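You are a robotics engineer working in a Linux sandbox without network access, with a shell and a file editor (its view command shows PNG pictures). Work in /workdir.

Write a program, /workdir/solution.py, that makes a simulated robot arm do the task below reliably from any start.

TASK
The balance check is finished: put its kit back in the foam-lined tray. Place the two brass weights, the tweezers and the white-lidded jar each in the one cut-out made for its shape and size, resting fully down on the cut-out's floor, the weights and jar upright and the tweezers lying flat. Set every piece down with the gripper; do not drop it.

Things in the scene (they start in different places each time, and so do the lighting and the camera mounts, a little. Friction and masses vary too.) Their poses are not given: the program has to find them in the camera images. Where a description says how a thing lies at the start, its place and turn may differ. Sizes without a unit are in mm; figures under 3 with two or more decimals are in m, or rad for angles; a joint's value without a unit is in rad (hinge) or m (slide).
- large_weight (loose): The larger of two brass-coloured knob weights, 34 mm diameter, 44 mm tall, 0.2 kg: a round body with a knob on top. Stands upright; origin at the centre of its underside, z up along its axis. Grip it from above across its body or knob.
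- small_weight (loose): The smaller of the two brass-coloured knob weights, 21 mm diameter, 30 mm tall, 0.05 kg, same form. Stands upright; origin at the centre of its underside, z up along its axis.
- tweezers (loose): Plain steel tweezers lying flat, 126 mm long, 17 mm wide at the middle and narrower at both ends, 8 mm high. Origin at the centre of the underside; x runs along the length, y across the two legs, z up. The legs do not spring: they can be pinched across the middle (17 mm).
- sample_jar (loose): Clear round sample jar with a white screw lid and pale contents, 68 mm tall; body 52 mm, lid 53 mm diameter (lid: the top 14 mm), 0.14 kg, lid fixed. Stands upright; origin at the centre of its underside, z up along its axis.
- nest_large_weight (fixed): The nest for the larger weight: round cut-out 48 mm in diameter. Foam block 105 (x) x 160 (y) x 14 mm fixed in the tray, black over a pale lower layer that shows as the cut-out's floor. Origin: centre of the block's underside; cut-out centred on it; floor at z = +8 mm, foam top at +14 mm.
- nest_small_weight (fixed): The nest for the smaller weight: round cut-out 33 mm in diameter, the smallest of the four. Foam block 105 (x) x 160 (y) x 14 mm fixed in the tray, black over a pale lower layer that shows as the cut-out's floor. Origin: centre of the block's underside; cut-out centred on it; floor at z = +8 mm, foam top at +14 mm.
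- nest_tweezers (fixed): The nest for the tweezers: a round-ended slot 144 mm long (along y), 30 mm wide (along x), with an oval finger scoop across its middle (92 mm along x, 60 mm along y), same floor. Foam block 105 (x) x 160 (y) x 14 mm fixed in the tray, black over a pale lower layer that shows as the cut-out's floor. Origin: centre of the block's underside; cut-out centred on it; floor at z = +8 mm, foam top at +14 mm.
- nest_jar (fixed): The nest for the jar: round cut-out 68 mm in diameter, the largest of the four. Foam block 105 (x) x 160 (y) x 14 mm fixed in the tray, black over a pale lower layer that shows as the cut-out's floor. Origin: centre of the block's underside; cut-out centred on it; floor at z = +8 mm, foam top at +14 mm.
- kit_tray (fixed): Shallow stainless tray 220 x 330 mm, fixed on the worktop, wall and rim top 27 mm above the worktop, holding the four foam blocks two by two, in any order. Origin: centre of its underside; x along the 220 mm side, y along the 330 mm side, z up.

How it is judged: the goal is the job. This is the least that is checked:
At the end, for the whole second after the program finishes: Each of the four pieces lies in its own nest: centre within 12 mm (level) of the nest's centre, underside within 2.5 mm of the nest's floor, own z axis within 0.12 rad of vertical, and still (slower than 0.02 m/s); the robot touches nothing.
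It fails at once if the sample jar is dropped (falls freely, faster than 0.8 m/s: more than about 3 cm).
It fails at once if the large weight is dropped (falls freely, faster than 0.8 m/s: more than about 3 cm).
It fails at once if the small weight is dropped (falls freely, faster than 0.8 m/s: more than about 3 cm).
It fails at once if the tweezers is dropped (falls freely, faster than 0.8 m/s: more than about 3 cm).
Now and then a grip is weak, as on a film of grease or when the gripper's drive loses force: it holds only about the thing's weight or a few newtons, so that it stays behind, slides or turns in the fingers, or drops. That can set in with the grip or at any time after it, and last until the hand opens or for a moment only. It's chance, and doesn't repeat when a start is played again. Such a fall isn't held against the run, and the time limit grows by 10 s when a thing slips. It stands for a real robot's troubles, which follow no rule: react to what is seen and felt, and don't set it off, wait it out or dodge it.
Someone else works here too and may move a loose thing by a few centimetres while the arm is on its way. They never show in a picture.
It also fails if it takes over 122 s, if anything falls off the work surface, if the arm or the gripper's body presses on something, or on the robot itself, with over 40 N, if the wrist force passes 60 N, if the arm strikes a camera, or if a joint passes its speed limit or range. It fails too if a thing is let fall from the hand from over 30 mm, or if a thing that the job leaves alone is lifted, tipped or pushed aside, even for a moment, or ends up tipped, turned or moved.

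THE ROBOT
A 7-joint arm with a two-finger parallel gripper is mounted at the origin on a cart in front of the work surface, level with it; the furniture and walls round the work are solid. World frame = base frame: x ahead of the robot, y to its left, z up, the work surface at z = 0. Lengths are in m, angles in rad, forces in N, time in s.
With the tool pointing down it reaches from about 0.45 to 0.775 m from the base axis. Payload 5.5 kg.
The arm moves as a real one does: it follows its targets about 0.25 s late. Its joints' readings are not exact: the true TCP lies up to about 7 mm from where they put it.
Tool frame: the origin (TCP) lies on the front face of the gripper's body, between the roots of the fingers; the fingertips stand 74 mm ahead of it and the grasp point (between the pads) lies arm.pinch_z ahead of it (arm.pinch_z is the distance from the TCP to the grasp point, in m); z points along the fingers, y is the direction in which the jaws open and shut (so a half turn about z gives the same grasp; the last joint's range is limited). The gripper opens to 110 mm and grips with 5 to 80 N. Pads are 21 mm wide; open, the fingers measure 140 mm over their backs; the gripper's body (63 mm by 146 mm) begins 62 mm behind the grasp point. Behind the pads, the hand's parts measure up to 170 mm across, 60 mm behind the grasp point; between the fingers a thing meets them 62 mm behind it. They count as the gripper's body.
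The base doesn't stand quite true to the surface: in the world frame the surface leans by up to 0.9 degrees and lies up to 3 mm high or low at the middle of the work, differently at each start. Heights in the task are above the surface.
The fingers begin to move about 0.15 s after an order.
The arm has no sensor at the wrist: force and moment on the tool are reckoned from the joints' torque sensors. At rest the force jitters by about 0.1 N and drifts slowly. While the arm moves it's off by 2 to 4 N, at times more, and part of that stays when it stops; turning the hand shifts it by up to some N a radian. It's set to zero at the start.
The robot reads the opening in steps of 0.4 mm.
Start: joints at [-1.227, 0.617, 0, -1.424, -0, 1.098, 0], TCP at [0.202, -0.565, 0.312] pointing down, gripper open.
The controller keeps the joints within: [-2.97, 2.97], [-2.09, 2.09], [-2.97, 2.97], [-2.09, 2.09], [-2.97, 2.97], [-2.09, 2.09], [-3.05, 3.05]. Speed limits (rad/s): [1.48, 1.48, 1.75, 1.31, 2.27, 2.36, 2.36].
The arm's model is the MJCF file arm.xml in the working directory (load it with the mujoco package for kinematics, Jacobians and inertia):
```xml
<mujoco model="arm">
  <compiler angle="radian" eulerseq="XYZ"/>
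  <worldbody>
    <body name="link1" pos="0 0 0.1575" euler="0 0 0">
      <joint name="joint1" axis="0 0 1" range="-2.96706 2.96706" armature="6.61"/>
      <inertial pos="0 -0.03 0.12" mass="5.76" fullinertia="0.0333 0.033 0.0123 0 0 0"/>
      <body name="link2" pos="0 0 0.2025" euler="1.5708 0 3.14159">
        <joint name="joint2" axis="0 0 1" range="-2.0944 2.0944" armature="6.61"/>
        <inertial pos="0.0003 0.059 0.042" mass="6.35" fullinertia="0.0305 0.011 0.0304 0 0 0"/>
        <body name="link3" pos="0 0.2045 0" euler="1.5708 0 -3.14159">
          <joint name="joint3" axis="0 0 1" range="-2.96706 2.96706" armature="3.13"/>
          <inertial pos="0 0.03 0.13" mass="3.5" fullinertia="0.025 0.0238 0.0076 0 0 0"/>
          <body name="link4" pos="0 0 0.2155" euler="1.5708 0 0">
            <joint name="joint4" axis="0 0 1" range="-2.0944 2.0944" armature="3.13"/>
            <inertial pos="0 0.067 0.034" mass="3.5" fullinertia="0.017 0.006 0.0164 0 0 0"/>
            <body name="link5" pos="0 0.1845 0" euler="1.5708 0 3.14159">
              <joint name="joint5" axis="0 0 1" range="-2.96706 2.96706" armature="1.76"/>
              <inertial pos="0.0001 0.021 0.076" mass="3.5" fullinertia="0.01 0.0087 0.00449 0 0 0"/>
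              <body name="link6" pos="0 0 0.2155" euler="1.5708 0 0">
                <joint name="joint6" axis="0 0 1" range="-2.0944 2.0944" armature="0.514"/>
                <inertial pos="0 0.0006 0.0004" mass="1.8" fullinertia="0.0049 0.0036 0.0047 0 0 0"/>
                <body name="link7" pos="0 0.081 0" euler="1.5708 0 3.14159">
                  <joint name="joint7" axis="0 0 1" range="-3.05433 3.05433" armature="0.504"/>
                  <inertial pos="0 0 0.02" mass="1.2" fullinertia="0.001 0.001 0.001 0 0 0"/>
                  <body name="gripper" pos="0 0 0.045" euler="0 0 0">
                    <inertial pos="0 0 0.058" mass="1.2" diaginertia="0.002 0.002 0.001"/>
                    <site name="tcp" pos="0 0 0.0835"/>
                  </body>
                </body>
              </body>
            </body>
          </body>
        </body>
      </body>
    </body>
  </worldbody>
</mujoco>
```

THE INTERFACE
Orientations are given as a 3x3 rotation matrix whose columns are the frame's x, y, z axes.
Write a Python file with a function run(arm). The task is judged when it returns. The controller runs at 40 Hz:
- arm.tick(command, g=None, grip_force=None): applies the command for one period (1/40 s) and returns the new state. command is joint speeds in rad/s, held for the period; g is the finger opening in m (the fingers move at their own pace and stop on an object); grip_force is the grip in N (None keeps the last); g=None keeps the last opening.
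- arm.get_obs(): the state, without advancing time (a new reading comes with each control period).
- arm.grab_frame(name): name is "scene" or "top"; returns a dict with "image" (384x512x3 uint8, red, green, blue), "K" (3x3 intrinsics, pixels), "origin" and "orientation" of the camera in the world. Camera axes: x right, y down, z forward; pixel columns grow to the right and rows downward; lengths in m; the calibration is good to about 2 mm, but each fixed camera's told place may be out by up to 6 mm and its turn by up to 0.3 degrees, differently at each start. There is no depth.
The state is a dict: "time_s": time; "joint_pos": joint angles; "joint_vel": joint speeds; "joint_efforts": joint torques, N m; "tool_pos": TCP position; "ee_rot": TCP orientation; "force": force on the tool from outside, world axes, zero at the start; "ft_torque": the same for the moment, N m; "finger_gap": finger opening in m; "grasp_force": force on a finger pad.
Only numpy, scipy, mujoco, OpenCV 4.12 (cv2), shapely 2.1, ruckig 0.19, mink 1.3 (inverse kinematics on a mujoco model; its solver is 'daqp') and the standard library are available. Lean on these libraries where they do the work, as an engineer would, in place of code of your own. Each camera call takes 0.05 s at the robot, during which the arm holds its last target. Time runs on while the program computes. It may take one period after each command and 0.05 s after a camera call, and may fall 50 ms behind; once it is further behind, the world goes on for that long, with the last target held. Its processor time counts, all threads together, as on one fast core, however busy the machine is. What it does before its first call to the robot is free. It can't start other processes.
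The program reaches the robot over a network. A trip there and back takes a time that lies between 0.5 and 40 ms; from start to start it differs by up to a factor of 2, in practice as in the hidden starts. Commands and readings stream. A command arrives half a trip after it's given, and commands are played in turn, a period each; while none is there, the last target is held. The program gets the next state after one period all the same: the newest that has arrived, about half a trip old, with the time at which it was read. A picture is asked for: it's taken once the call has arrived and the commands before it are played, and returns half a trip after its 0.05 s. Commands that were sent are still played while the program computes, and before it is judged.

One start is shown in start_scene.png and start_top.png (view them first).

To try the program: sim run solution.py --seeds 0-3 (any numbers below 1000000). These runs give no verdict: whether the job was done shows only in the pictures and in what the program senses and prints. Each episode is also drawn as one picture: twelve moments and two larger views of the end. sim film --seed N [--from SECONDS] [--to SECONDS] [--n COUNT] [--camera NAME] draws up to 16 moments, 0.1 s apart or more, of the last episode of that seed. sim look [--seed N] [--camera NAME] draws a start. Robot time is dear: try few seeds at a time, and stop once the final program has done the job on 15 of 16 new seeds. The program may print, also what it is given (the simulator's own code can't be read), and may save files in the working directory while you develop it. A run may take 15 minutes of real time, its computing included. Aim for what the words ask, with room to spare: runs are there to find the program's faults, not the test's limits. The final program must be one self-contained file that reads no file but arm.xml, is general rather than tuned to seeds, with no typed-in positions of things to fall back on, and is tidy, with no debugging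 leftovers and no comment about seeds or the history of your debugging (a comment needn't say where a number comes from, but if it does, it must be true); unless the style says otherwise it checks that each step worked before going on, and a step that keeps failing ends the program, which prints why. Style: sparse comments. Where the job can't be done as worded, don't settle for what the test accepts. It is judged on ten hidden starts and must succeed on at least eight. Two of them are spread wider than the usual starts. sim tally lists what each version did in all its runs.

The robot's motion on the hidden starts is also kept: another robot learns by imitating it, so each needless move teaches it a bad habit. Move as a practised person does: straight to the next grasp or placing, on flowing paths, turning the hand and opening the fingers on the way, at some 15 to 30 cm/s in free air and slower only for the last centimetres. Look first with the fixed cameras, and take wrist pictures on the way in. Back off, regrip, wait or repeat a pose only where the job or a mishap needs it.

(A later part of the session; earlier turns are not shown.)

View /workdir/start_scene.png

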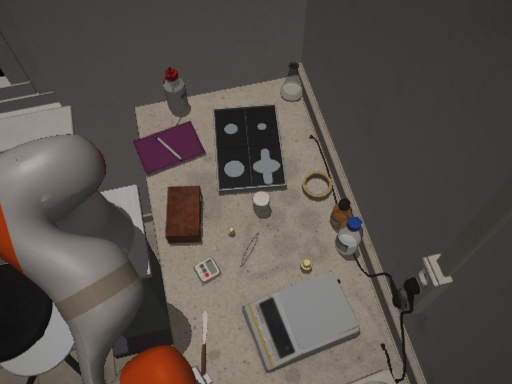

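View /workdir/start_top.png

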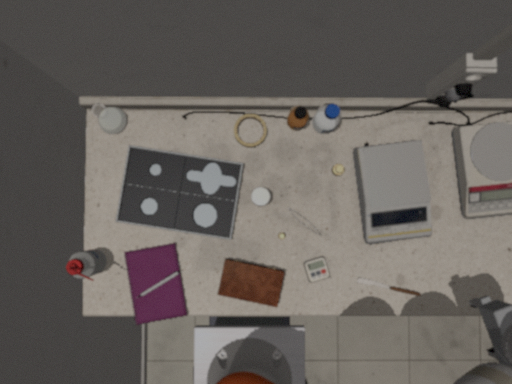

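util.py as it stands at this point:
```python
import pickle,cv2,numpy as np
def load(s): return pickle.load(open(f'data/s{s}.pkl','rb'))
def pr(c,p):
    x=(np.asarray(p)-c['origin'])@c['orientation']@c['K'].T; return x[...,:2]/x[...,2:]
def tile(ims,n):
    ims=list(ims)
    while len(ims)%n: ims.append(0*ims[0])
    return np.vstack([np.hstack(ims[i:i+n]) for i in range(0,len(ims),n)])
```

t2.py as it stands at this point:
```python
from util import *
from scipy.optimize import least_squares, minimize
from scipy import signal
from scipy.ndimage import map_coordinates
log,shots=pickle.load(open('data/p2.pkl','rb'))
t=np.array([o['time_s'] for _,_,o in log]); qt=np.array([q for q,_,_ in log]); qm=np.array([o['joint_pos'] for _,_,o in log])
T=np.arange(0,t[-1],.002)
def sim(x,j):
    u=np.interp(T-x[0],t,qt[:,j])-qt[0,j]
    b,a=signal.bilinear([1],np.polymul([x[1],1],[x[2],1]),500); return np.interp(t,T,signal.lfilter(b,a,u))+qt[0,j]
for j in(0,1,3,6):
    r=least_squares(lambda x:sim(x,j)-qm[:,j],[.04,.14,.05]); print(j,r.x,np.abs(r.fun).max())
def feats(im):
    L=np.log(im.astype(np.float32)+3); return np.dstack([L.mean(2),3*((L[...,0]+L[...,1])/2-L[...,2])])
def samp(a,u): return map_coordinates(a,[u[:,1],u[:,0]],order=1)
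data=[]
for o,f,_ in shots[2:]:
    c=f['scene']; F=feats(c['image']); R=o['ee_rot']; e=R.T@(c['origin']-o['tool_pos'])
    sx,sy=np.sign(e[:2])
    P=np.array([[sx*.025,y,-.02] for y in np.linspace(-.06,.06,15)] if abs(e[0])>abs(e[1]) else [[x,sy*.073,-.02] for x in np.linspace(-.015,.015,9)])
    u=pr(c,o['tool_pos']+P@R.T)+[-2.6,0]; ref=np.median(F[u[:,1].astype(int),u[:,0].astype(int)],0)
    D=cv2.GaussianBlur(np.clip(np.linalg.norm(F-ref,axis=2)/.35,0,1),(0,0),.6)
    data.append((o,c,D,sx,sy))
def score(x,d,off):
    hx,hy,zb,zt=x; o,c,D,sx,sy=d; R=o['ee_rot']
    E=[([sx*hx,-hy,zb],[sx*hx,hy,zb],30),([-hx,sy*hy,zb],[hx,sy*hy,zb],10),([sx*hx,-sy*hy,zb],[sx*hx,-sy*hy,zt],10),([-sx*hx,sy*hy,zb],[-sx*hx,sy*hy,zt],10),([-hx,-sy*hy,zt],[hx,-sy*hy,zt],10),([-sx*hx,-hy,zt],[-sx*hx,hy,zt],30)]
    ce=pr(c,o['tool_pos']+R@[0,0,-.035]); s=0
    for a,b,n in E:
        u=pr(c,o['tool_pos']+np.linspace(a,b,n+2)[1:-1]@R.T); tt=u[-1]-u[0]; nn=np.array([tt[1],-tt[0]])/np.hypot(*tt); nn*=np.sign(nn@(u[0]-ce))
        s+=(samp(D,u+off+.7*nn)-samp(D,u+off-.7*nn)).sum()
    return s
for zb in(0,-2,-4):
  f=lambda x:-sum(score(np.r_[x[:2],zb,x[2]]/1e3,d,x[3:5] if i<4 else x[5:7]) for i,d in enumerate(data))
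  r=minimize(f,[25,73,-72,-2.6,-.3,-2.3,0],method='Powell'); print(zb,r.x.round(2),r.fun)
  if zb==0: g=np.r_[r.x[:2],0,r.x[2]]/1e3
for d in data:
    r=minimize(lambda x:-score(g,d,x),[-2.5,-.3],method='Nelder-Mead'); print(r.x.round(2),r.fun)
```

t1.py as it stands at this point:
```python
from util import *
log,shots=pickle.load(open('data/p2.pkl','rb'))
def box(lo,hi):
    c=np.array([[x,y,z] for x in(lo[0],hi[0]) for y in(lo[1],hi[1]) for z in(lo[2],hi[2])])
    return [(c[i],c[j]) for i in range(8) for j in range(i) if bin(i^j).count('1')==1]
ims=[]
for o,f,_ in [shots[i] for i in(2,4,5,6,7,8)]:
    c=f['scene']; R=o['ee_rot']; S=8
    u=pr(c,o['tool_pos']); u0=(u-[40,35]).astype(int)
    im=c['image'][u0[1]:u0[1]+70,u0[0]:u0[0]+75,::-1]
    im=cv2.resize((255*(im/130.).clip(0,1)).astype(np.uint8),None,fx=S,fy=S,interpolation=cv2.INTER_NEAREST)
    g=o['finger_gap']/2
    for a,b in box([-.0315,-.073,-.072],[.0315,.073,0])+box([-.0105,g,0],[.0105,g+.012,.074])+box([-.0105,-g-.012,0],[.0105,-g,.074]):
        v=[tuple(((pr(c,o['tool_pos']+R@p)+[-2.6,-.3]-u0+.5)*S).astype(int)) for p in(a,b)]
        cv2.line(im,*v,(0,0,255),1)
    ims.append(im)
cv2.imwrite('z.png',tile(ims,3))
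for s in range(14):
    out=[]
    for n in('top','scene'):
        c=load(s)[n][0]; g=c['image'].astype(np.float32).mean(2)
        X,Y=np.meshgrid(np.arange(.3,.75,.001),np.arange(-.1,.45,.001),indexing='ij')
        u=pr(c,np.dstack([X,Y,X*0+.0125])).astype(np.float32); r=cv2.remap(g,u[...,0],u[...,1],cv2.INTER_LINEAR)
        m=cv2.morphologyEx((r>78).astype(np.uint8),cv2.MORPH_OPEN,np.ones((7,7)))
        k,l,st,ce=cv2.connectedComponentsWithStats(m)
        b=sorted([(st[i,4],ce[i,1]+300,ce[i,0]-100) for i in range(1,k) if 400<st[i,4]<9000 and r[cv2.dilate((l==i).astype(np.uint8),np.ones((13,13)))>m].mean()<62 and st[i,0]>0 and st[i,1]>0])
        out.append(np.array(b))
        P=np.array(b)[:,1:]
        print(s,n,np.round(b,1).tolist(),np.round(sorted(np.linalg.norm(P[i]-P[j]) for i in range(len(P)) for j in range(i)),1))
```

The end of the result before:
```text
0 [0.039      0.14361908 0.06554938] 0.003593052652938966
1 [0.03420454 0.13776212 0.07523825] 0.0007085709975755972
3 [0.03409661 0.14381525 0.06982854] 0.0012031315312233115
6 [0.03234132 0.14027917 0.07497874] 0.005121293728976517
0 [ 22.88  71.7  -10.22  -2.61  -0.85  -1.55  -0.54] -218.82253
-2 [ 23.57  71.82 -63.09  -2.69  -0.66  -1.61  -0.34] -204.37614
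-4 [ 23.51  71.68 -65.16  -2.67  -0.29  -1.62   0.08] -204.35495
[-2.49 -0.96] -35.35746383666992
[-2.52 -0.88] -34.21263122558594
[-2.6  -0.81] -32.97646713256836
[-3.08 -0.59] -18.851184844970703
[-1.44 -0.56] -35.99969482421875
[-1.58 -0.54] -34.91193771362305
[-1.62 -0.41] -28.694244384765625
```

```bash
cd /workdir; cat > vis.py <<'E'
"""Puts the balance kit (two weights, tweezers, jar) back in its foam-lined tray.

Things are located in a map: the scene camera's told frame with the worktop at z = 0.
Sightings of the hand and touches of the surface tie that map to the arm's own readings.
"""
import itertools
from dataclasses import dataclass

import cv2
import mink
import mujoco
import numpy as np
from ruckig import InputParameter, OutputParameter, Ruckig, Synchronization
from scipy.optimize import minimize
from scipy.spatial.transform import Rotation

cv2.setNumThreads(1)

DT = 0.025
UP = np.array([0.0, 0.0, 1.0])
FINGER_LENGTH, FINGER_THICKNESS, PAD_WIDTH = 0.074, 0.015, 0.021
BODY_HALF = np.array([0.025, 0.073])
BODY_HEIGHT = 0.072
FLOOR, FOAM, RIM = 0.0095, 0.0155, 0.027
TRAY_HALF = np.array([0.110, 0.165])
NEST_PITCH = np.array([0.1067, 0.1617])
WORK_CENTRE, WORK_HALF = np.array([0.54, 0.03]), np.array([0.24, 0.45])


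class Mishap(Exception):
    """A step went wrong and may be tried again."""


class GiveUp(Exception):
    """The job cannot be finished."""


@dataclass(eq=False)
class Piece:
    name: str
    width: float
    height: float
    nest_radius: float
    grip_height: float
    force: float
    drums: tuple = ()       # (radius, bottom, top) of the parts seen by their colour
    pos: np.ndarray = None
    angle: float = 0.0
    nest: np.ndarray = None
    stowed: bool = False
    tries: int = 0


def make_kit():
    return [
        Piece("tweezers", 0.017, 0.008, 0.015, 0.001, 20),
        Piece("small weight", 0.021, 0.030, 0.0165, 0.009, 20, ((0.0105, 0, 0.019), (0.007, 0.019, 0.029))),
        Piece("large weight", 0.034, 0.044, 0.024, 0.010, 35, ((0.017, 0, 0.028), (0.011, 0.028, 0.043))),
        Piece("jar", 0.052, 0.068, 0.034, 0.028, 30, ((0.0265, 0.054, 0.068),)),
    ]


def turn(angle):
    c, s = np.cos(angle), np.sin(angle)
    return np.array([[c, -s], [s, c]])


def half_turn_wrap(angle):
    return (angle + np.pi / 2) % np.pi - np.pi / 2


def ramp(x, zero, one):
    return np.clip((x - zero) / (one - zero), 0, 1)


def disc(radius):
    return cv2.getStructuringElement(cv2.MORPH_ELLIPSE, (2 * radius + 1, 2 * radius + 1))


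def sample(image, uv):
    uv = np.asarray(uv, np.float32)
    return cv2.remap(image, uv[..., 0], uv[..., 1], cv2.INTER_LINEAR, borderMode=cv2.BORDER_REPLICATE)


def correlate(image, kernel):
    return cv2.filter2D(image, -1, kernel.astype(np.float32), borderType=cv2.BORDER_CONSTANT)


def box_corners(low, high):
    return np.array(list(itertools.product(*zip(low, high))))


# ---------------------------------------------------------------- pictures

class Grid:
    """A level raster: rows run along x, columns along y."""

    def __init__(self, centre, half, step):
        cells = np.round(np.broadcast_to(half, 2) / step).astype(int)
        self.centre, self.step = np.asarray(centre[:2], float), step
        self.origin, self.shape = self.centre - cells * step, tuple(2 * cells + 1)

    def points(self):
        return self.origin + self.step * np.moveaxis(np.indices(self.shape), 0, -1)

    def peak(self, score):
        i, j = np.unravel_index(np.argmax(score[1:-1, 1:-1]), np.subtract(self.shape, 2))
        cell = np.array([i + 1.0, j + 1.0])
        for k, (a, b, c) in enumerate((score[i:i + 3, j + 1], score[i + 1, j:j + 3])):
            cell[k] += np.clip(0.5 * (c - a) / max(2 * b - a - c, 1e-6), -0.5, 0.5)
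        return self.origin + self.step * cell, float(score[i + 1, j + 1])


class View:
    """A picture in log colours, relative to the bare worktop; shadows leave the two hues unchanged."""

    def __init__(self, frames, like=None):
        self.rgb = sum(f["image"].astype(np.float32) for f in frames) / len(frames)
        self.K, self.R = frames[0]["K"], frames[0]["orientation"]
        self.origin = like.origin if like else np.array(frames[0]["origin"])
        r, g, b = cv2.split(cv2.log(self.rgb + 3))
        channels = (r + g + b) / 3, (r + g) / 2 - b, r - g
        self.worktop = like.worktop if like else self.worktop_colour(channels)
        self.light, self.yellow, self.red = (c - w for c, w in zip(channels, self.worktop))
        self.clear = np.ones_like(r)

    def worktop_colour(self, channels):
        plans = [self.plan(c, Grid(WORK_CENTRE, 0.8 * WORK_HALF, 0.005), 0) for c in channels]
        bright = plans[0] > np.percentile(plans[0], 45)
        return [float(np.median(p[bright])) for p in plans]

    def project(self, points):
        h = (points - self.origin) @ self.R @ self.K.T
        return h[..., :2] / h[..., 2:]

    def slide(self, points, z):
        """Moves points along their lines of sight to height z."""
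        rays = points - self.origin
        return self.origin + rays * (z - self.origin[2]) / rays[..., 2:]

    def unproject(self, uv, z):
        return self.slide(self.origin + self.R @ np.linalg.solve(self.K, [*uv, 1.0]), z)

    def plan(self, image, grid, z):
        """The image resampled on a level grid at height z."""
        axes = np.c_[[0, grid.step, 0], [grid.step, 0, 0], np.r_[grid.origin, z] - self.origin]
        return cv2.warpPerspective(image, self.K @ self.R.T @ axes, grid.shape[::-1],
                                   flags=cv2.INTER_LINEAR | cv2.WARP_INVERSE_MAP)

    def hide(self, solids):
        for points in solids:
            hull = cv2.convexHull(np.round(self.project(points)).astype(np.int32))
            cv2.fillConvexPoly(self.clear, hull, 0)

    def sees(self, points):
        return float(sample(self.clear, self.project(points)[None]).mean())

    def clutter(self):
        light, yellow, red = (cv2.GaussianBlur(c, (0, 0), 1.2) for c in (self.light, self.yellow, self.red))
        odd = (np.abs(yellow) > 0.09) | (np.abs(red) > 0.08) | (light < -1.0) | ((yellow < -0.035) & (light < -0.12))
        return cv2.morphologyEx(odd.astype(np.uint8), cv2.MORPH_OPEN, disc(1)).astype(np.float32)


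def circle(radius, z, n=24):
    a = np.linspace(0, 2 * np.pi, n, endpoint=False)
    return np.c_[radius * np.cos(a), radius * np.sin(a), np.full(n, z)]


def tweezer_legs(spread=0.0, n=32):
    x = np.linspace(-0.061, 0.061, n)
    y = 0.0015 + 0.0062 * (1 - np.abs(x / 0.061) ** 1.8) + spread
    return np.r_[np.c_[x, y], np.c_[x, -y]]


def outline(piece, pos=None):
    """Points on the part of a piece by which it is recognised."""
    if piece.drums:
        points = np.vstack([circle(r, z, 12) for r, *ends in piece.drums for z in ends])
    else:
        points = np.insert(tweezer_legs(n=12) @ turn(piece.angle).T, 2, piece.height / 2, axis=1)
    return points + (piece.pos if pos is None else pos)


def silhouette(view, drums, pos, z, step):
    """Kernels for the inside of a stack of drums and for a band round it, in a plan at height z."""
    half, fine = int(0.05 / step), 4
    canvas = np.zeros(((2 * half + 1) * fine,) * 2, np.uint8)
    for radius, *ends in drums:
        points = view.slide(np.vstack([circle(radius, h) for h in ends]) + pos, z)[:, :2] - pos[:2]
        pixels = (points[:, ::-1] / step + half + 0.5) * fine - 0.5
        cv2.fillConvexPoly(canvas, cv2.convexHull(np.round(pixels).astype(np.int32)), 255)
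    away = cv2.distanceTransform(255 - canvas, cv2.DIST_L2, 3) * step / fine
    masks = (away == 0), (away > 0) & (away < 0.008)
    masks = [cv2.resize(m.astype(np.float32), (2 * half + 1,) * 2, interpolation=cv2.INTER_AREA) for m in masks]
    return [m / m.sum() for m in masks]


def weight_score(view, piece, grid, base):
    z = base + piece.height / 2
    inside, band = silhouette(view, piece.drums, np.r_[grid.centre, base], z, grid.step)
    warm = ramp(view.yellow, 0.03, 0.15) * ramp(view.light, -1.6, -1.3)
    brass = cv2.morphologyEx(warm * ramp(view.red, 0.25, 0.15), cv2.MORPH_CLOSE, disc(1))
    return correlate(view.plan(brass, grid, z), inside) - 1.5 * correlate(view.plan(warm, grid, z), band)


def jar_score(view, piece, grid, base):
    """Round edges of the lid's size about a patch a little bluer than the worktop."""
    z, radius = base + piece.height, piece.drums[0][0]
    light, yellow, red = (view.plan(c, grid, z) for c in (view.light, view.yellow, view.red))
    along, across, energy = 0, 0, 0.03 ** 2
    for channel in (light, 2.5 * yellow * ramp(light, -1.4, -1.0)):
        channel = cv2.GaussianBlur(channel, (0, 0), 0.0015 / grid.step)
        gx, gy = (g * np.float32(0.003 / grid.step) for g in np.gradient(channel))
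        along, across, energy = along + gx * gx - gy * gy, across + 2 * gx * gy, energy + gx * gx + gy * gy
    offsets = Grid((0, 0), radius + 0.008, grid.step).points()
    distance, bearing = np.hypot(*offsets.T).T, np.arctan2(offsets[..., 1], offsets[..., 0])
    rim = np.exp(-0.5 * ((distance - radius) / 0.0015) ** 2)
    rim, core = rim / rim.sum(), distance < radius - 0.005
    edges = correlate(along / energy, rim * np.cos(2 * bearing)) + correlate(across / energy, rim * np.sin(2 * bearing))
    white = (ramp(yellow, 0, -0.025) * ramp(yellow, -0.27, -0.21) * ramp(light, -1.2, -0.9)
             * ramp(np.abs(red), 0.14, 0.09))
    return edges * correlate(white, core / core.sum())


def find_round(views, piece, centre, half, base):
    """Best place for a weight or the jar near centre. The first view gives the final figures."""
    score = jar_score if piece.name == "jar" else weight_score
    grid = Grid(centre, np.add(half, 0.035), 0.003)
    maps = [score(view, piece, grid, base) for view in views]
    xy, _ = grid.peak(maps[0] + sum(cv2.dilate(m, disc(3)) for m in maps[1:]))
    grid = Grid(xy, 0.05, 0.0015)
    near = np.hypot(*(grid.points() - xy).T).T < 0.012
    xy, quality = grid.peak(score(views[0], piece, grid, base) * near)
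    return np.r_[xy, base], 0.0, quality


def find_tweezers(view, centre, half, base, ignore=None):
    """Best place and heading for two thin bowed lines near centre."""
    z = base + 0.003
    ridge = ramp(cv2.morphologyEx(view.light, cv2.MORPH_BLACKHAT, np.ones((4, 4), np.uint8), anchor=(-1, -1)) * 0
                 + cv2.morphologyEx(view.light, cv2.MORPH_BLACKHAT, disc(2)), 0.05, 0.3) * view.clear
    if ignore is not None:
        ridge = ridge * (1 - ignore) - 0.3 * ignore
    ridge = cv2.GaussianBlur(ridge, (0, 0), 0.6)
    legs, flanks = tweezer_legs(), tweezer_legs(0.009)
    beyond = np.array([[s * x, 0] for s in (-1, 1) for x in (0.068, 0.072, 0.076)])
    points = np.r_[legs, flanks, beyond]
    weights = np.r_[np.full(len(legs), 1.0), np.full(len(flanks), -0.8), np.full(len(beyond), -1.0)] / len(legs)

    grid, reach = Grid(centre, np.add(half, 0.07), 0.003), 27
    plan = view.plan(ridge, grid, z)
    best = (None, -np.inf, 0)
    for angle in np.arange(0, np.pi, np.pi / 36):
        kernel = np.zeros((2 * reach + 1,) * 2, np.float32)
        np.add.at(kernel, tuple(np.round(points @ turn(angle).T / grid.step + reach).astype(int).T), weights)
        best = max(best, (*grid.peak(correlate(plan, kernel)), angle), key=lambda b: b[1])

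    def misfit(x):
        placed = np.insert(points @ turn(x[2] / 50).T + x[:2] / 1000, 2, z, axis=1)
        return -float(sample(ridge, view.project(placed)[None])[0] @ weights)

    start = np.r_[1000 * best[0], 50 * best[2]]
    fit = minimize(misfit, start, method="Nelder-Mead",
                   options={"initial_simplex": start + 2 * np.eye(4, 3), "xatol": 0.2, "fatol": 1e-3})
    return np.r_[fit.x[:2] / 1000, base], half_turn_wrap(fit.x[2] / 50), -fit.fun


def find_nests(view, kit):
    """Centres of the four cut-outs, in the kit's order, and the heading of the tray's short side."""
    z = (FLOOR + FOAM) / 2
    grid = Grid(WORK_CENTRE, WORK_HALF + 0.03, 0.003)
    pale = ramp(view.plan(view.light, grid, z), -0.9, -0.3)
    distance = np.hypot(*Grid((0, 0), 0.051, grid.step).points().T)
    points, options = grid.points(), []
    for piece in kit[1:]:
        inside = distance < piece.nest_radius - 0.002
        band = (distance > piece.nest_radius + 0.002) & (distance < piece.nest_radius + 0.014)
        score = correlate(pale, inside / inside.sum() - band / band.sum())
        options.append([])
        for _ in range(4):
            xy, value = grid.peak(score)
            options[-1].append((xy, value))
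            score[np.hypot(*(points - xy).T).T < 0.04] = -1
    sides = np.r_[NEST_PITCH, np.hypot(*NEST_PITCH)]

    def opposite_sides(p):
        return np.linalg.norm(np.roll(p, 1, 0) - np.roll(p, 2, 0), axis=1)

    def merit(triple):
        lengths = np.sort(opposite_sides([xy for xy, _ in triple]))
        return sum(value for _, value in triple) - 50 * np.abs(lengths - sides).max()

    triple = max(itertools.product(*options), key=merit)
    if merit(triple) < 0.8:
        raise GiveUp("the tray's cut-outs were not found")
    centres = []
    for piece, (xy, _) in zip(kit[1:], triple):
        patch = Grid(xy, piece.nest_radius + 0.007, 0.001)
        grey, cells = view.plan(view.rgb[..., 2].copy(), patch, z), patch.points()
        within = np.hypot(*(cells - xy).T).T < piece.nest_radius + 0.007
        dark, bright = np.percentile(grey[within], (15, 85))
        mass = ramp((grey - dark) / (bright - dark), 0.25, 0.75) * within
        centres.append(np.tensordot(mass, cells, 2) / mass.sum())
    long_end, short_end, corner = np.array(centres)[np.argsort(opposite_sides(centres))]
    across, along = short_end - corner, long_end - corner
    heading = half_turn_wrap(np.arctan2(along[1], along[0]) + np.pi / 2)
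    return np.array([corner + across + along, *centres]), heading


def find_hand(view, tcp, rot, reach):
    """Pixel shift from the hand's body at the given pose to its edges in the picture, or None."""
    eye = rot.T @ (view.origin - tcp)
    x, y = BODY_HALF * np.sign(eye[:2])
    h = -BODY_HEIGHT
    edges = [((x, -y, 0), (x, y, 0), 36), ((-x, y, 0), (x, y, 0), 12),
             ((x, -y, 0), (x, -y, h), 10), ((-x, y, 0), (-x, y, h), 10),
             ((-x, -y, h), (x, -y, h), 10), ((-x, y, h), (-x, 0.6 * y, h), 6)]

    def pixels(a, b, n):
        return view.project(tcp + np.linspace(a, b, n + 2)[1:-1] @ rot.T)

    middle = view.project(tcp + rot @ [0, 0, h / 2])
    points, normals = [], []
    for edge in edges:
        uv = pixels(*edge)
        normal = (uv[-1] - uv[0])[::-1] * [1, -1]
        points.append(uv)
        normals.append(np.tile(normal * np.sign(normal @ (uv[0] - middle)) / np.hypot(*normal), (len(uv), 1)))
    points, normals = np.vstack(points), np.vstack(normals)

    colours = cv2.merge([view.light, 3 * view.yellow])
    face = (((x, -y, h / 3), (x, y, h / 3)) if abs(eye[0]) > abs(eye[1]) else ((-x, y, h / 3), (x, y, h / 3)))
    colour = np.median(sample(colours, pixels(*face, 15)[None])[0], axis=0)
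    shifts = Grid((0, 0), reach, 0.5).points().reshape(-1, 1, 2)
    inner, outer = (np.minimum(np.linalg.norm(sample(colours, points + shifts + side * normals) - colour, axis=2), 0.35)
                    for side in (-0.9, 0.9))
    shift = shifts[np.argmax((outer - inner).sum(1)), 0]

    steps = np.arange(-2, 2.1, 0.5)
    profiles = sample(view.rgb, points[:, None] + shift + steps[:, None] * normals[:, None])
    change = np.linalg.norm(np.diff(profiles, axis=1), axis=2)
    contrast = np.linalg.norm(profiles[:, -1] - profiles[:, 0], axis=1)
    clean = (contrast > 20) & (contrast > 0.75 * change.sum(1))
    offsets = change ** 2 @ (steps[1:] - 0.25) / ((change ** 2).sum(1) + 1e-6)
    extra = np.zeros(2)
    for _ in range(4):
        trust = clean / (1 + ((offsets - normals @ extra) / 0.5) ** 2)
        information = normals.T * trust @ normals
        if np.linalg.eigvalsh(information)[0] < 3:
            return None
        extra = np.linalg.solve(information, normals.T * trust @ offsets)
    return shift + extra
E
sed -i 's/cv2.morphologyEx(view.light, cv2.MORPH_BLACKHAT, np.ones((4, 4), np.uint8), anchor=(-1, -1)) \* 0$/XXX/' vis.py
python - <<'E'
s=open('vis.py').read().replace("XXX\n                 + ","");open('vis.py','w').write(s)
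E
cat > t3.py <<'E'
from util import *
from vis import *
import time
ims=[];cl=[]
for s in range(14):
    f=load(s); kit=make_kit(); t0=time.process_time()
    S,T=View(f['scene'][:2]),View(f['top'][:1])
    ns,h=find_nests(S,kit); nt,h2=find_nests(T,kit); T.origin=T.origin+np.r_[(ns-nt).mean(0),0]
    t1=time.process_time()
    out=''
    ig=cv2.dilate(S.clutter(),disc(2))
    for p in kit:
        if p.drums:
            p.pos,p.angle,q=find_round([S,T],p,WORK_CENTRE,WORK_HALF,0); a,_,q2=find_round([T],p,p.pos,.02,0)
        else:
            p.pos,p.angle,q=find_tweezers(S,WORK_CENTRE,WORK_HALF,0,ig); a,_,q2=find_tweezers(T,p.pos,.02,0)
        out+=' | %s %.2f %.2f %s'%(np.round(p.pos[:2]*1e3),q,q2,np.round((a-p.pos)[:2]*1e3,1))
    print(s,'%.2f %.2f'%(t1-t0,time.process_time()-t1),'%.3f'%(h-h2),np.abs((ns-nt)-(ns-nt).mean(0)).max().round(4),out)
    im=cv2.resize(f['scene'][0]['image'][60:340,150:390,::-1],None,fx=2,fy=2)
    for P in [outline(p) for p in kit]+[np.c_[ns,[.0125]*4]]:
        for u in S.project(P): cv2.circle(im,tuple(((u-[150,60]+.5)*2).astype(int)),1,(0,0,255),-1)
    ims.append(im)
    g=Grid((.55,-.05),(.3,.6),.005); H=np.zeros(g.shape); cs,ct=S.clutter(),T.clutter()
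    for z in np.arange(0,.161,.01): H[(S.plan(cs,g,z)>.5)&(T.plan(ct,g,z)>.5)]=z+.01
    cl.append(cv2.resize(cv2.applyColorMap((H[::-1,::-1]*1500).astype(np.uint8),cv2.COLORMAP_JET),None,fx=2,fy=2))
cv2.imwrite('z.png',tile(ims,4)); cv2.imwrite('h.png',tile(cl,3))
log,shots=pickle.load(open('data/p2.pkl','rb'))
for o,f,o2 in shots[1:]:
    t0=time.process_time();V=View([f['scene']]);print(find_hand(V,o2['tool_pos'],o2['ee_rot'],7),time.process_time()-t0)
E
OMP_NUM_THREADS=1 python t3.py
```

View /workdir/z.png

View /workdir/h.png

```text
0 0.05 0.24 -0.001 0.0011  | [788. 328.] 0.61 0.42 [ 3.3 38.6] | [650. -54.] 0.80 0.76 [-0.   3.2] | [ 474. -230.] 0.84 0.82 [0.4 4.2] | [ 440. -111.] 0.85 0.81 [0.4 4.9]
1 0.04 0.24 -0.003 0.0006  | [789. 342.] 0.55 0.42 [ -5.9 -21.4] | [620.   7.] 0.81 0.76 [-0.5  0.8] | [ 530. -246.] 0.85 0.82 [-0.6  0.7] | [534. -43.] 0.84 0.87 [0.6 0.1]
2 0.04 0.24 0.002 0.0008  | [556.   2.] 0.74 0.26 [-29.1  67.6] | [667. -90.] 0.79 0.75 [0.  1.7] | [ 507. -136.] 0.77 0.73 [-0.8  0.9] | [531. -66.] 0.82 0.82 [-0.2  3.1]
3 0.04 0.24 -0.001 0.0009  | [788. 315.] 0.60 0.41 [ 3.9 31. ] | [ 455. -223.] 0.81 0.72 [-0.1 -1.4] | [ 434. -156.] 0.83 0.78 [-0.3 -0.3] | [531.  15.] 0.83 0.90 [0.2 0.5]
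4 0.04 0.23 0.009 0.001  | [551. -84.] 0.64 0.15 [ 10.4 -68.8] | [537.  14.] 0.78 0.25 [-1.8  0.1] | [ 602. -251.] 0.76 0.44 [-3.8  1.5] | [ 535. -178.] 0.82 0.71 [-2.6  2.2]
5 0.04 0.23 0.011 0.0012  | [472. -94.] 0.70 0.16 [ 80.9 -33.5] | [ 633. -173.] 0.69 0.25 [-2.4  4.3] | [555.  29.] 0.81 0.33 [-0.9  1.7] | [ 537. -181.] 0.82 0.78 [-2.2  3.6]
6 0.04 0.24 0.001 0.0004  | [614. -82.] 0.68 0.15 [71.5 46.2] | [ 415. -115.] 0.74 0.20 [-0.3  0.5] | [ 515. -149.] 0.77 0.33 [0.2 0.6] | [532.  25.] 0.66 0.53 [0.4 1.1]
7 0.04 0.23 -0.005 0.0009  | [788. 293.] 0.64 0.44 [ -6.7 -24.2] | [574. -97.] 0.80 0.40 [1.  1.3] | [ 539. -146.] 0.84 0.52 [1.6 1.3] | [ 464. -177.] 0.80 0.73 [1.4 2.9]
8 0.04 0.23 0.001 0.0008  | [786. 139.] 0.61 0.48 [  1.3 -45.1] | [ 401. -264.] 0.61 0.31 [-0.2  0.6] | [555. -29.] 0.78 0.34 [-0.8 -1.3] | [ 597. -163.] 0.88 0.88 [-0.6 -1.8]
9 0.04 0.22 0.000 0.0003  | [ 458. -120.] 0.71 0.06 [0.5 1.5] | [ 614. -236.] 0.80 0.46 [-1.9  1.8] | [ 477. -238.] 0.84 0.51 [-1.7  1. ] | [518.  11.] 0.82 0.77 [-0.9  2.5]
10 0.04 0.22 -0.002 0.0009  | [794. 314.] 0.52 0.35 [ -9.  -26.4] | [ 501. -131.] 0.80 0.67 [1.1 2.7] | [434. -34.] 0.82 0.72 [1.4 2. ] | [569.  -0.] 0.82 0.89 [1.2 3.1]
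11 0.04 0.23 0.002 0.0003  | [780. 369.] 0.59 0.44 [  0.3 -22.6] | [ 327. -313.] 0.82 0.76 [-1.3 -1.7] | [ 507. -265.] 0.84 0.81 [-1.  -1.8] | [ 623. -173.] 0.85 0.86 [-0.4 -0.6]
12 0.04 0.23 0.003 0.0011  | [447.  27.] 0.69 0.15 [  18.7 -104. ] | [ 412. -246.] 0.82 0.36 [-1.7 -1.4] | [597. -64.] 0.84 0.48 [-1.1 -2.9] | [510. -91.] 0.78 0.73 [-0.7 -1.3]
13 0.04 0.22 -0.002 0.0003  | [788. 313.] 0.58 0.37 [ -6.2 -60.9] | [ 614. -134.] 0.81 0.66 [0.7 0.6] | [ 432. -252.] 0.82 0.74 [ 0.4 -0.3] | [ 424. -109.] 0.83 0.89 [-0.2  1. ]
[-6.71794279  5.22472415] 0.01187241999999955
[-2.7929816  -0.86737854] 0.013093989999999778
[-2.85409107 -0.8390563 ] 0.006452239999999776
[-2.76988309 -0.81601104] 0.00817586000000059
[-2.98631987 -0.87610955] 0.006484239999999808
[-1.45642974 -0.79794523] 0.006470160000000114
[-1.48727053 -0.94635095] 0.006534049999999958
[-1.29515955 -0.99982615] 0.0067233300000006935
```

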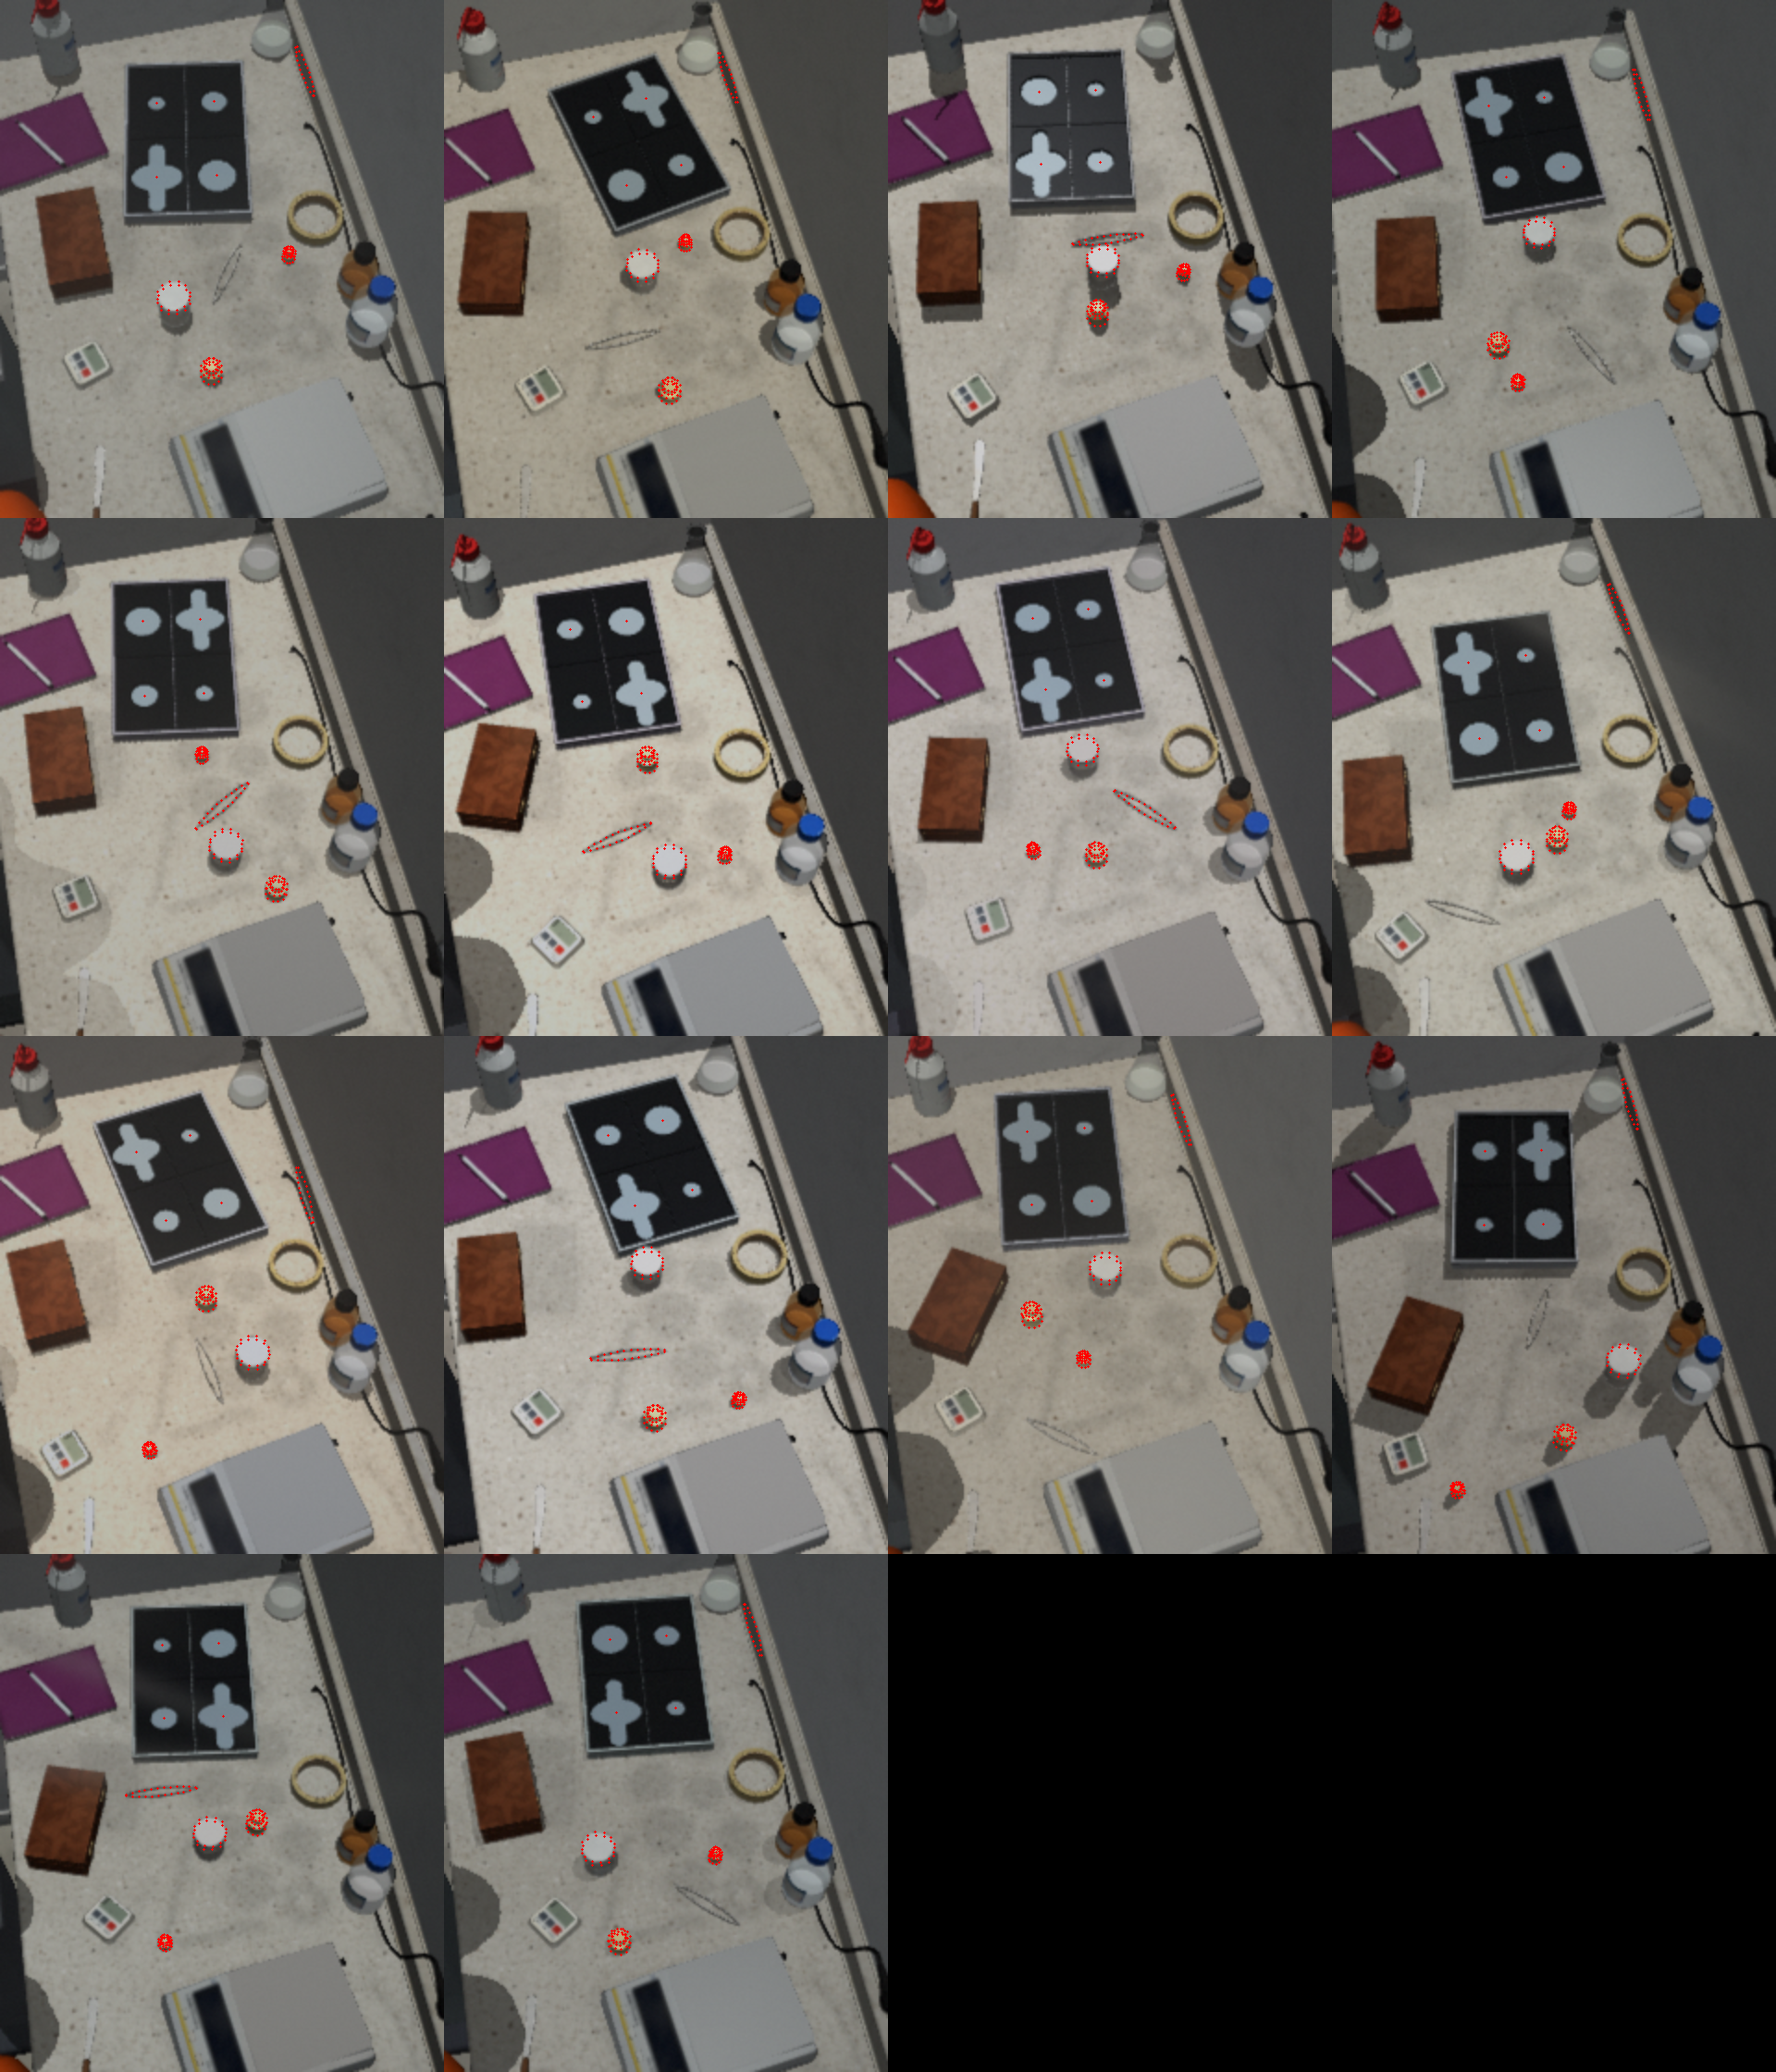

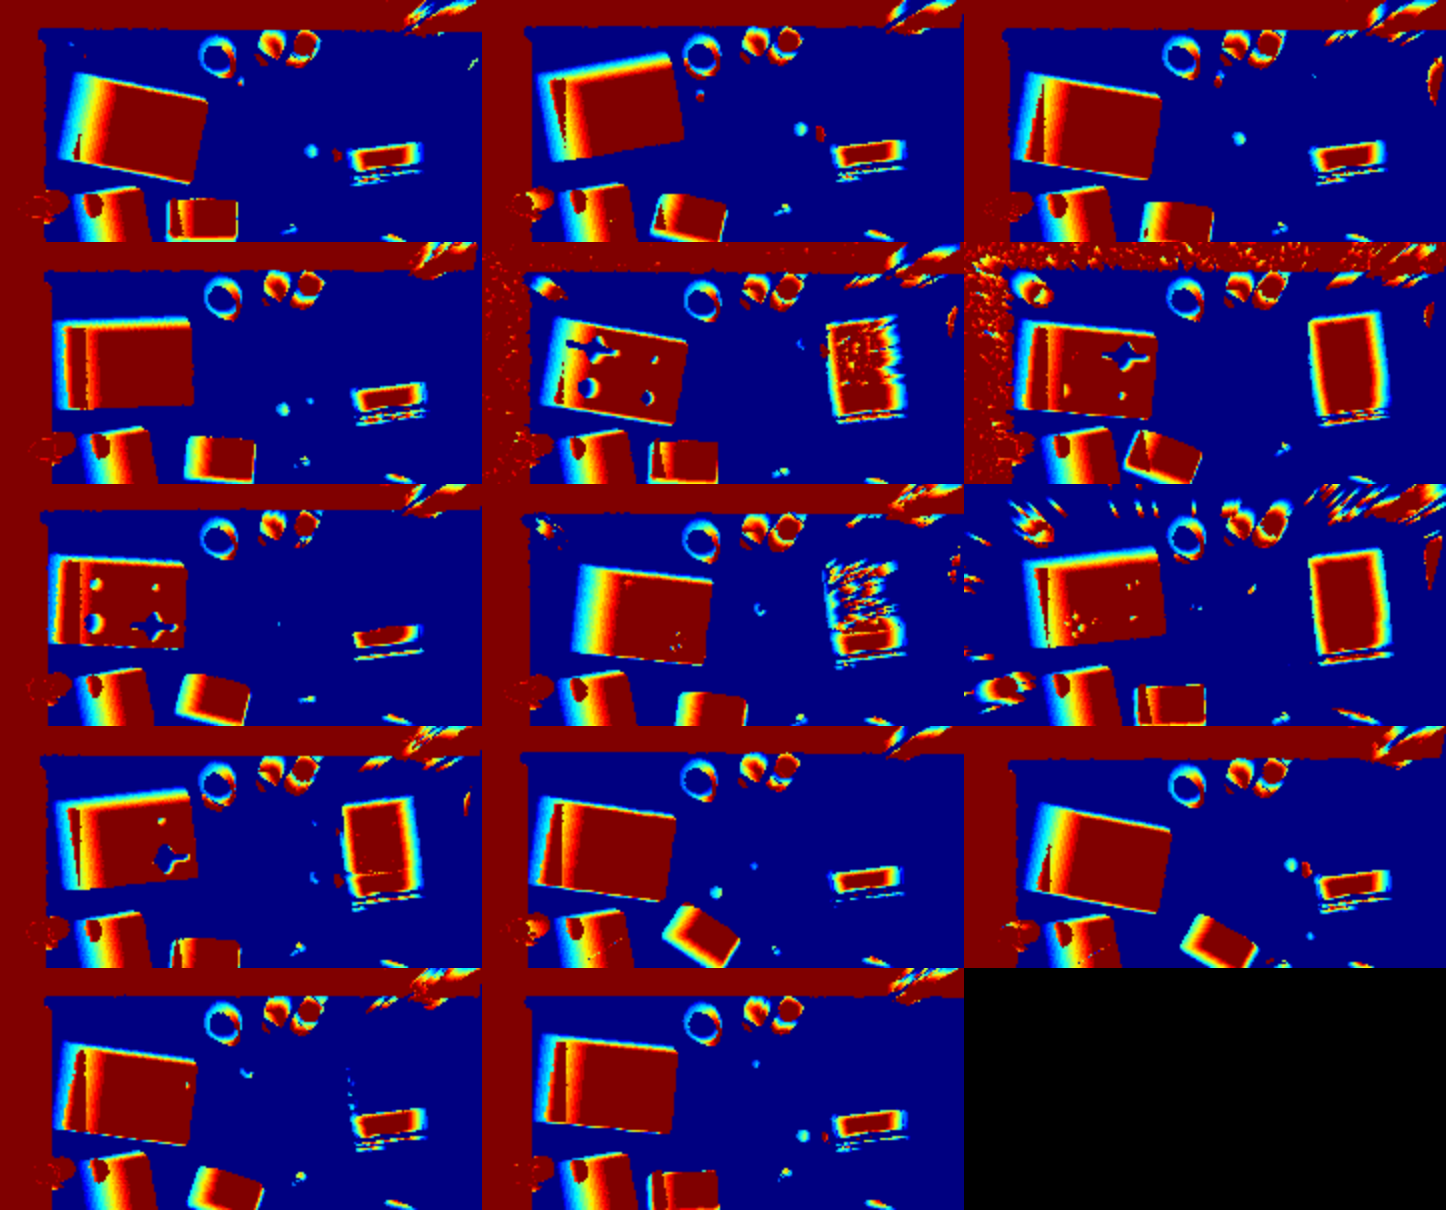

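```bash
cd /workdir; python - <<'E'
s=open('vis.py').read()
a=s.index("    def clutter(self):"); b=s.index("def circle(")
s=s[:a]+'''    def clutter(self):
        """Mask of all that is not bare worktop."""
        light, yellow, red = (cv2.GaussianBlur(c, (0, 0), 1.3) for c in (self.light, self.yellow, self.red))
        grid = Grid(WORK_CENTRE, 0.8 * WORK_HALF, 0.005)
        hues = self.plan(yellow, grid, 0)[self.plan(light, grid, 0) > -0.15]
        limit = max(0.022, 5 * np.median(np.abs(hues)))
        odd = (yellow < -limit) | (yellow > 0.09) | (np.abs(red) > 0.09) | (light < -1.1)
        odd = cv2.morphologyEx(odd.astype(np.uint8), cv2.MORPH_OPEN, disc(2))
        return cv2.morphologyEx(odd, cv2.MORPH_CLOSE, disc(2)).astype(np.float32)


'''+s[b:]
s=s.replace("np.full(len(beyond), -1.0)]","np.full(len(beyond), -2.5)]")
s=s.replace("    plan = view.plan(ridge, grid, z)\n","    plan = view.plan(ridge, grid, z)\n    allowed = (np.abs(grid.points() - grid.centre) <= half).all(2) & (np.hypot(*grid.points().T).T < REACH)\n")
s=s.replace("grid.peak(correlate(plan, kernel))","grid.peak(correlate(plan, kernel) * allowed)")
s=s.replace("DT = 0.025\n","DT = 0.025\nREACH = 0.775\n")
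open('vis.py','w').write(s)
s=open('t3.py').read()
s=s.replace("; a,_,q2=find_tweezers(T,p.pos,.02,0)","; i2=ig.copy(); cv2.circle(i2,tuple(S.project(p.pos).astype(int)),26,1,-1); a,_,q2=find_tweezers(S,WORK_CENTRE,WORK_HALF,0,i2)")
open('t3.py','w').write(s)
E
OMP_NUM_THREADS=1 python t3.py | cut -c1-90
```

View /workdir/h.png

```text
0 0.05 0.38 -0.001 0.0011  | [543. -58.] 0.41 0.35 [230.7  39.6] | [650. -54.] 0.80 0.76 [
1 0.04 0.37 -0.003 0.0006  | [ 477. -140.] 0.56 0.37 [298.  102.1] | [620.   7.] 0.81 0.76
2 0.04 0.37 0.002 0.0008  | [556.   3.] 0.61 0.39 [218.4 -19. ] | [667. -90.] 0.79 0.75 [0
3 0.04 0.37 -0.001 0.0009  | [ 582. -192.] 0.50 0.37 [193.3 152.7] | [ 455. -223.] 0.81 0.
4 0.04 0.37 0.009 0.001  | [551. -84.] 0.64 0.40 [219.7  64. ] | [537.  14.] 0.78 0.25 [-1
5 0.04 0.37 0.011 0.0012  | [472. -94.] 0.70 0.38 [302.4  58. ] | [ 633. -173.] 0.69 0.25 
6 0.04 0.35 0.001 0.0004  | [614. -82.] 0.68 0.40 [165.   57.5] | [ 415. -115.] 0.74 0.20 
7 0.04 0.35 -0.005 0.0009  | [ 361. -222.] 0.64 0.37 [412.4 194.2] | [574. -97.] 0.80 0.40
8 0.04 0.35 0.001 0.0008  | [ 527. -153.] 0.51 0.38 [253.1 105. ] | [ 401. -264.] 0.61 0.3
9 0.04 0.34 0.000 0.0003  | [ 458. -120.] 0.70 0.35 [313.7  84.9] | [ 614. -236.] 0.80 0.4
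10 0.04 0.34 -0.002 0.0009  | [ 437. -249.] 0.40 0.31 [  -5.1 -172. ] | [ 501. -131.] 0.80
11 0.04 0.35 0.002 0.0003  | [772.  48.] 0.43 0.35 [-262.1  -94.3] | [ 327. -313.] 0.82 0.
12 0.04 0.37 0.003 0.0011  | [448.  27.] 0.69 0.38 [329.6 -66.5] | [ 412. -246.] 0.82 0.36
13 0.04 0.40 -0.002 0.0003  | [ 582. -213.] 0.54 0.35 [192.4 175.8] | [ 614. -134.] 0.81 0
[-6.71794279  5.22472415] 0.009418920000000774
[-2.7929816  -0.86737854] 0.011428559999999699
[-2.85409107 -0.8390563 ] 0.007767119999999572
[-2.76988309 -0.81601104] 0.009888069999999693
[-2.98631987 -0.87610955] 0.007583730000000344
[-1.45642974 -0.79794523] 0.007457810000000009
[-1.48727053 -0.94635095] 0.007825920000000153
[-1.29515955 -0.99982615] 0.007333530000000366
```

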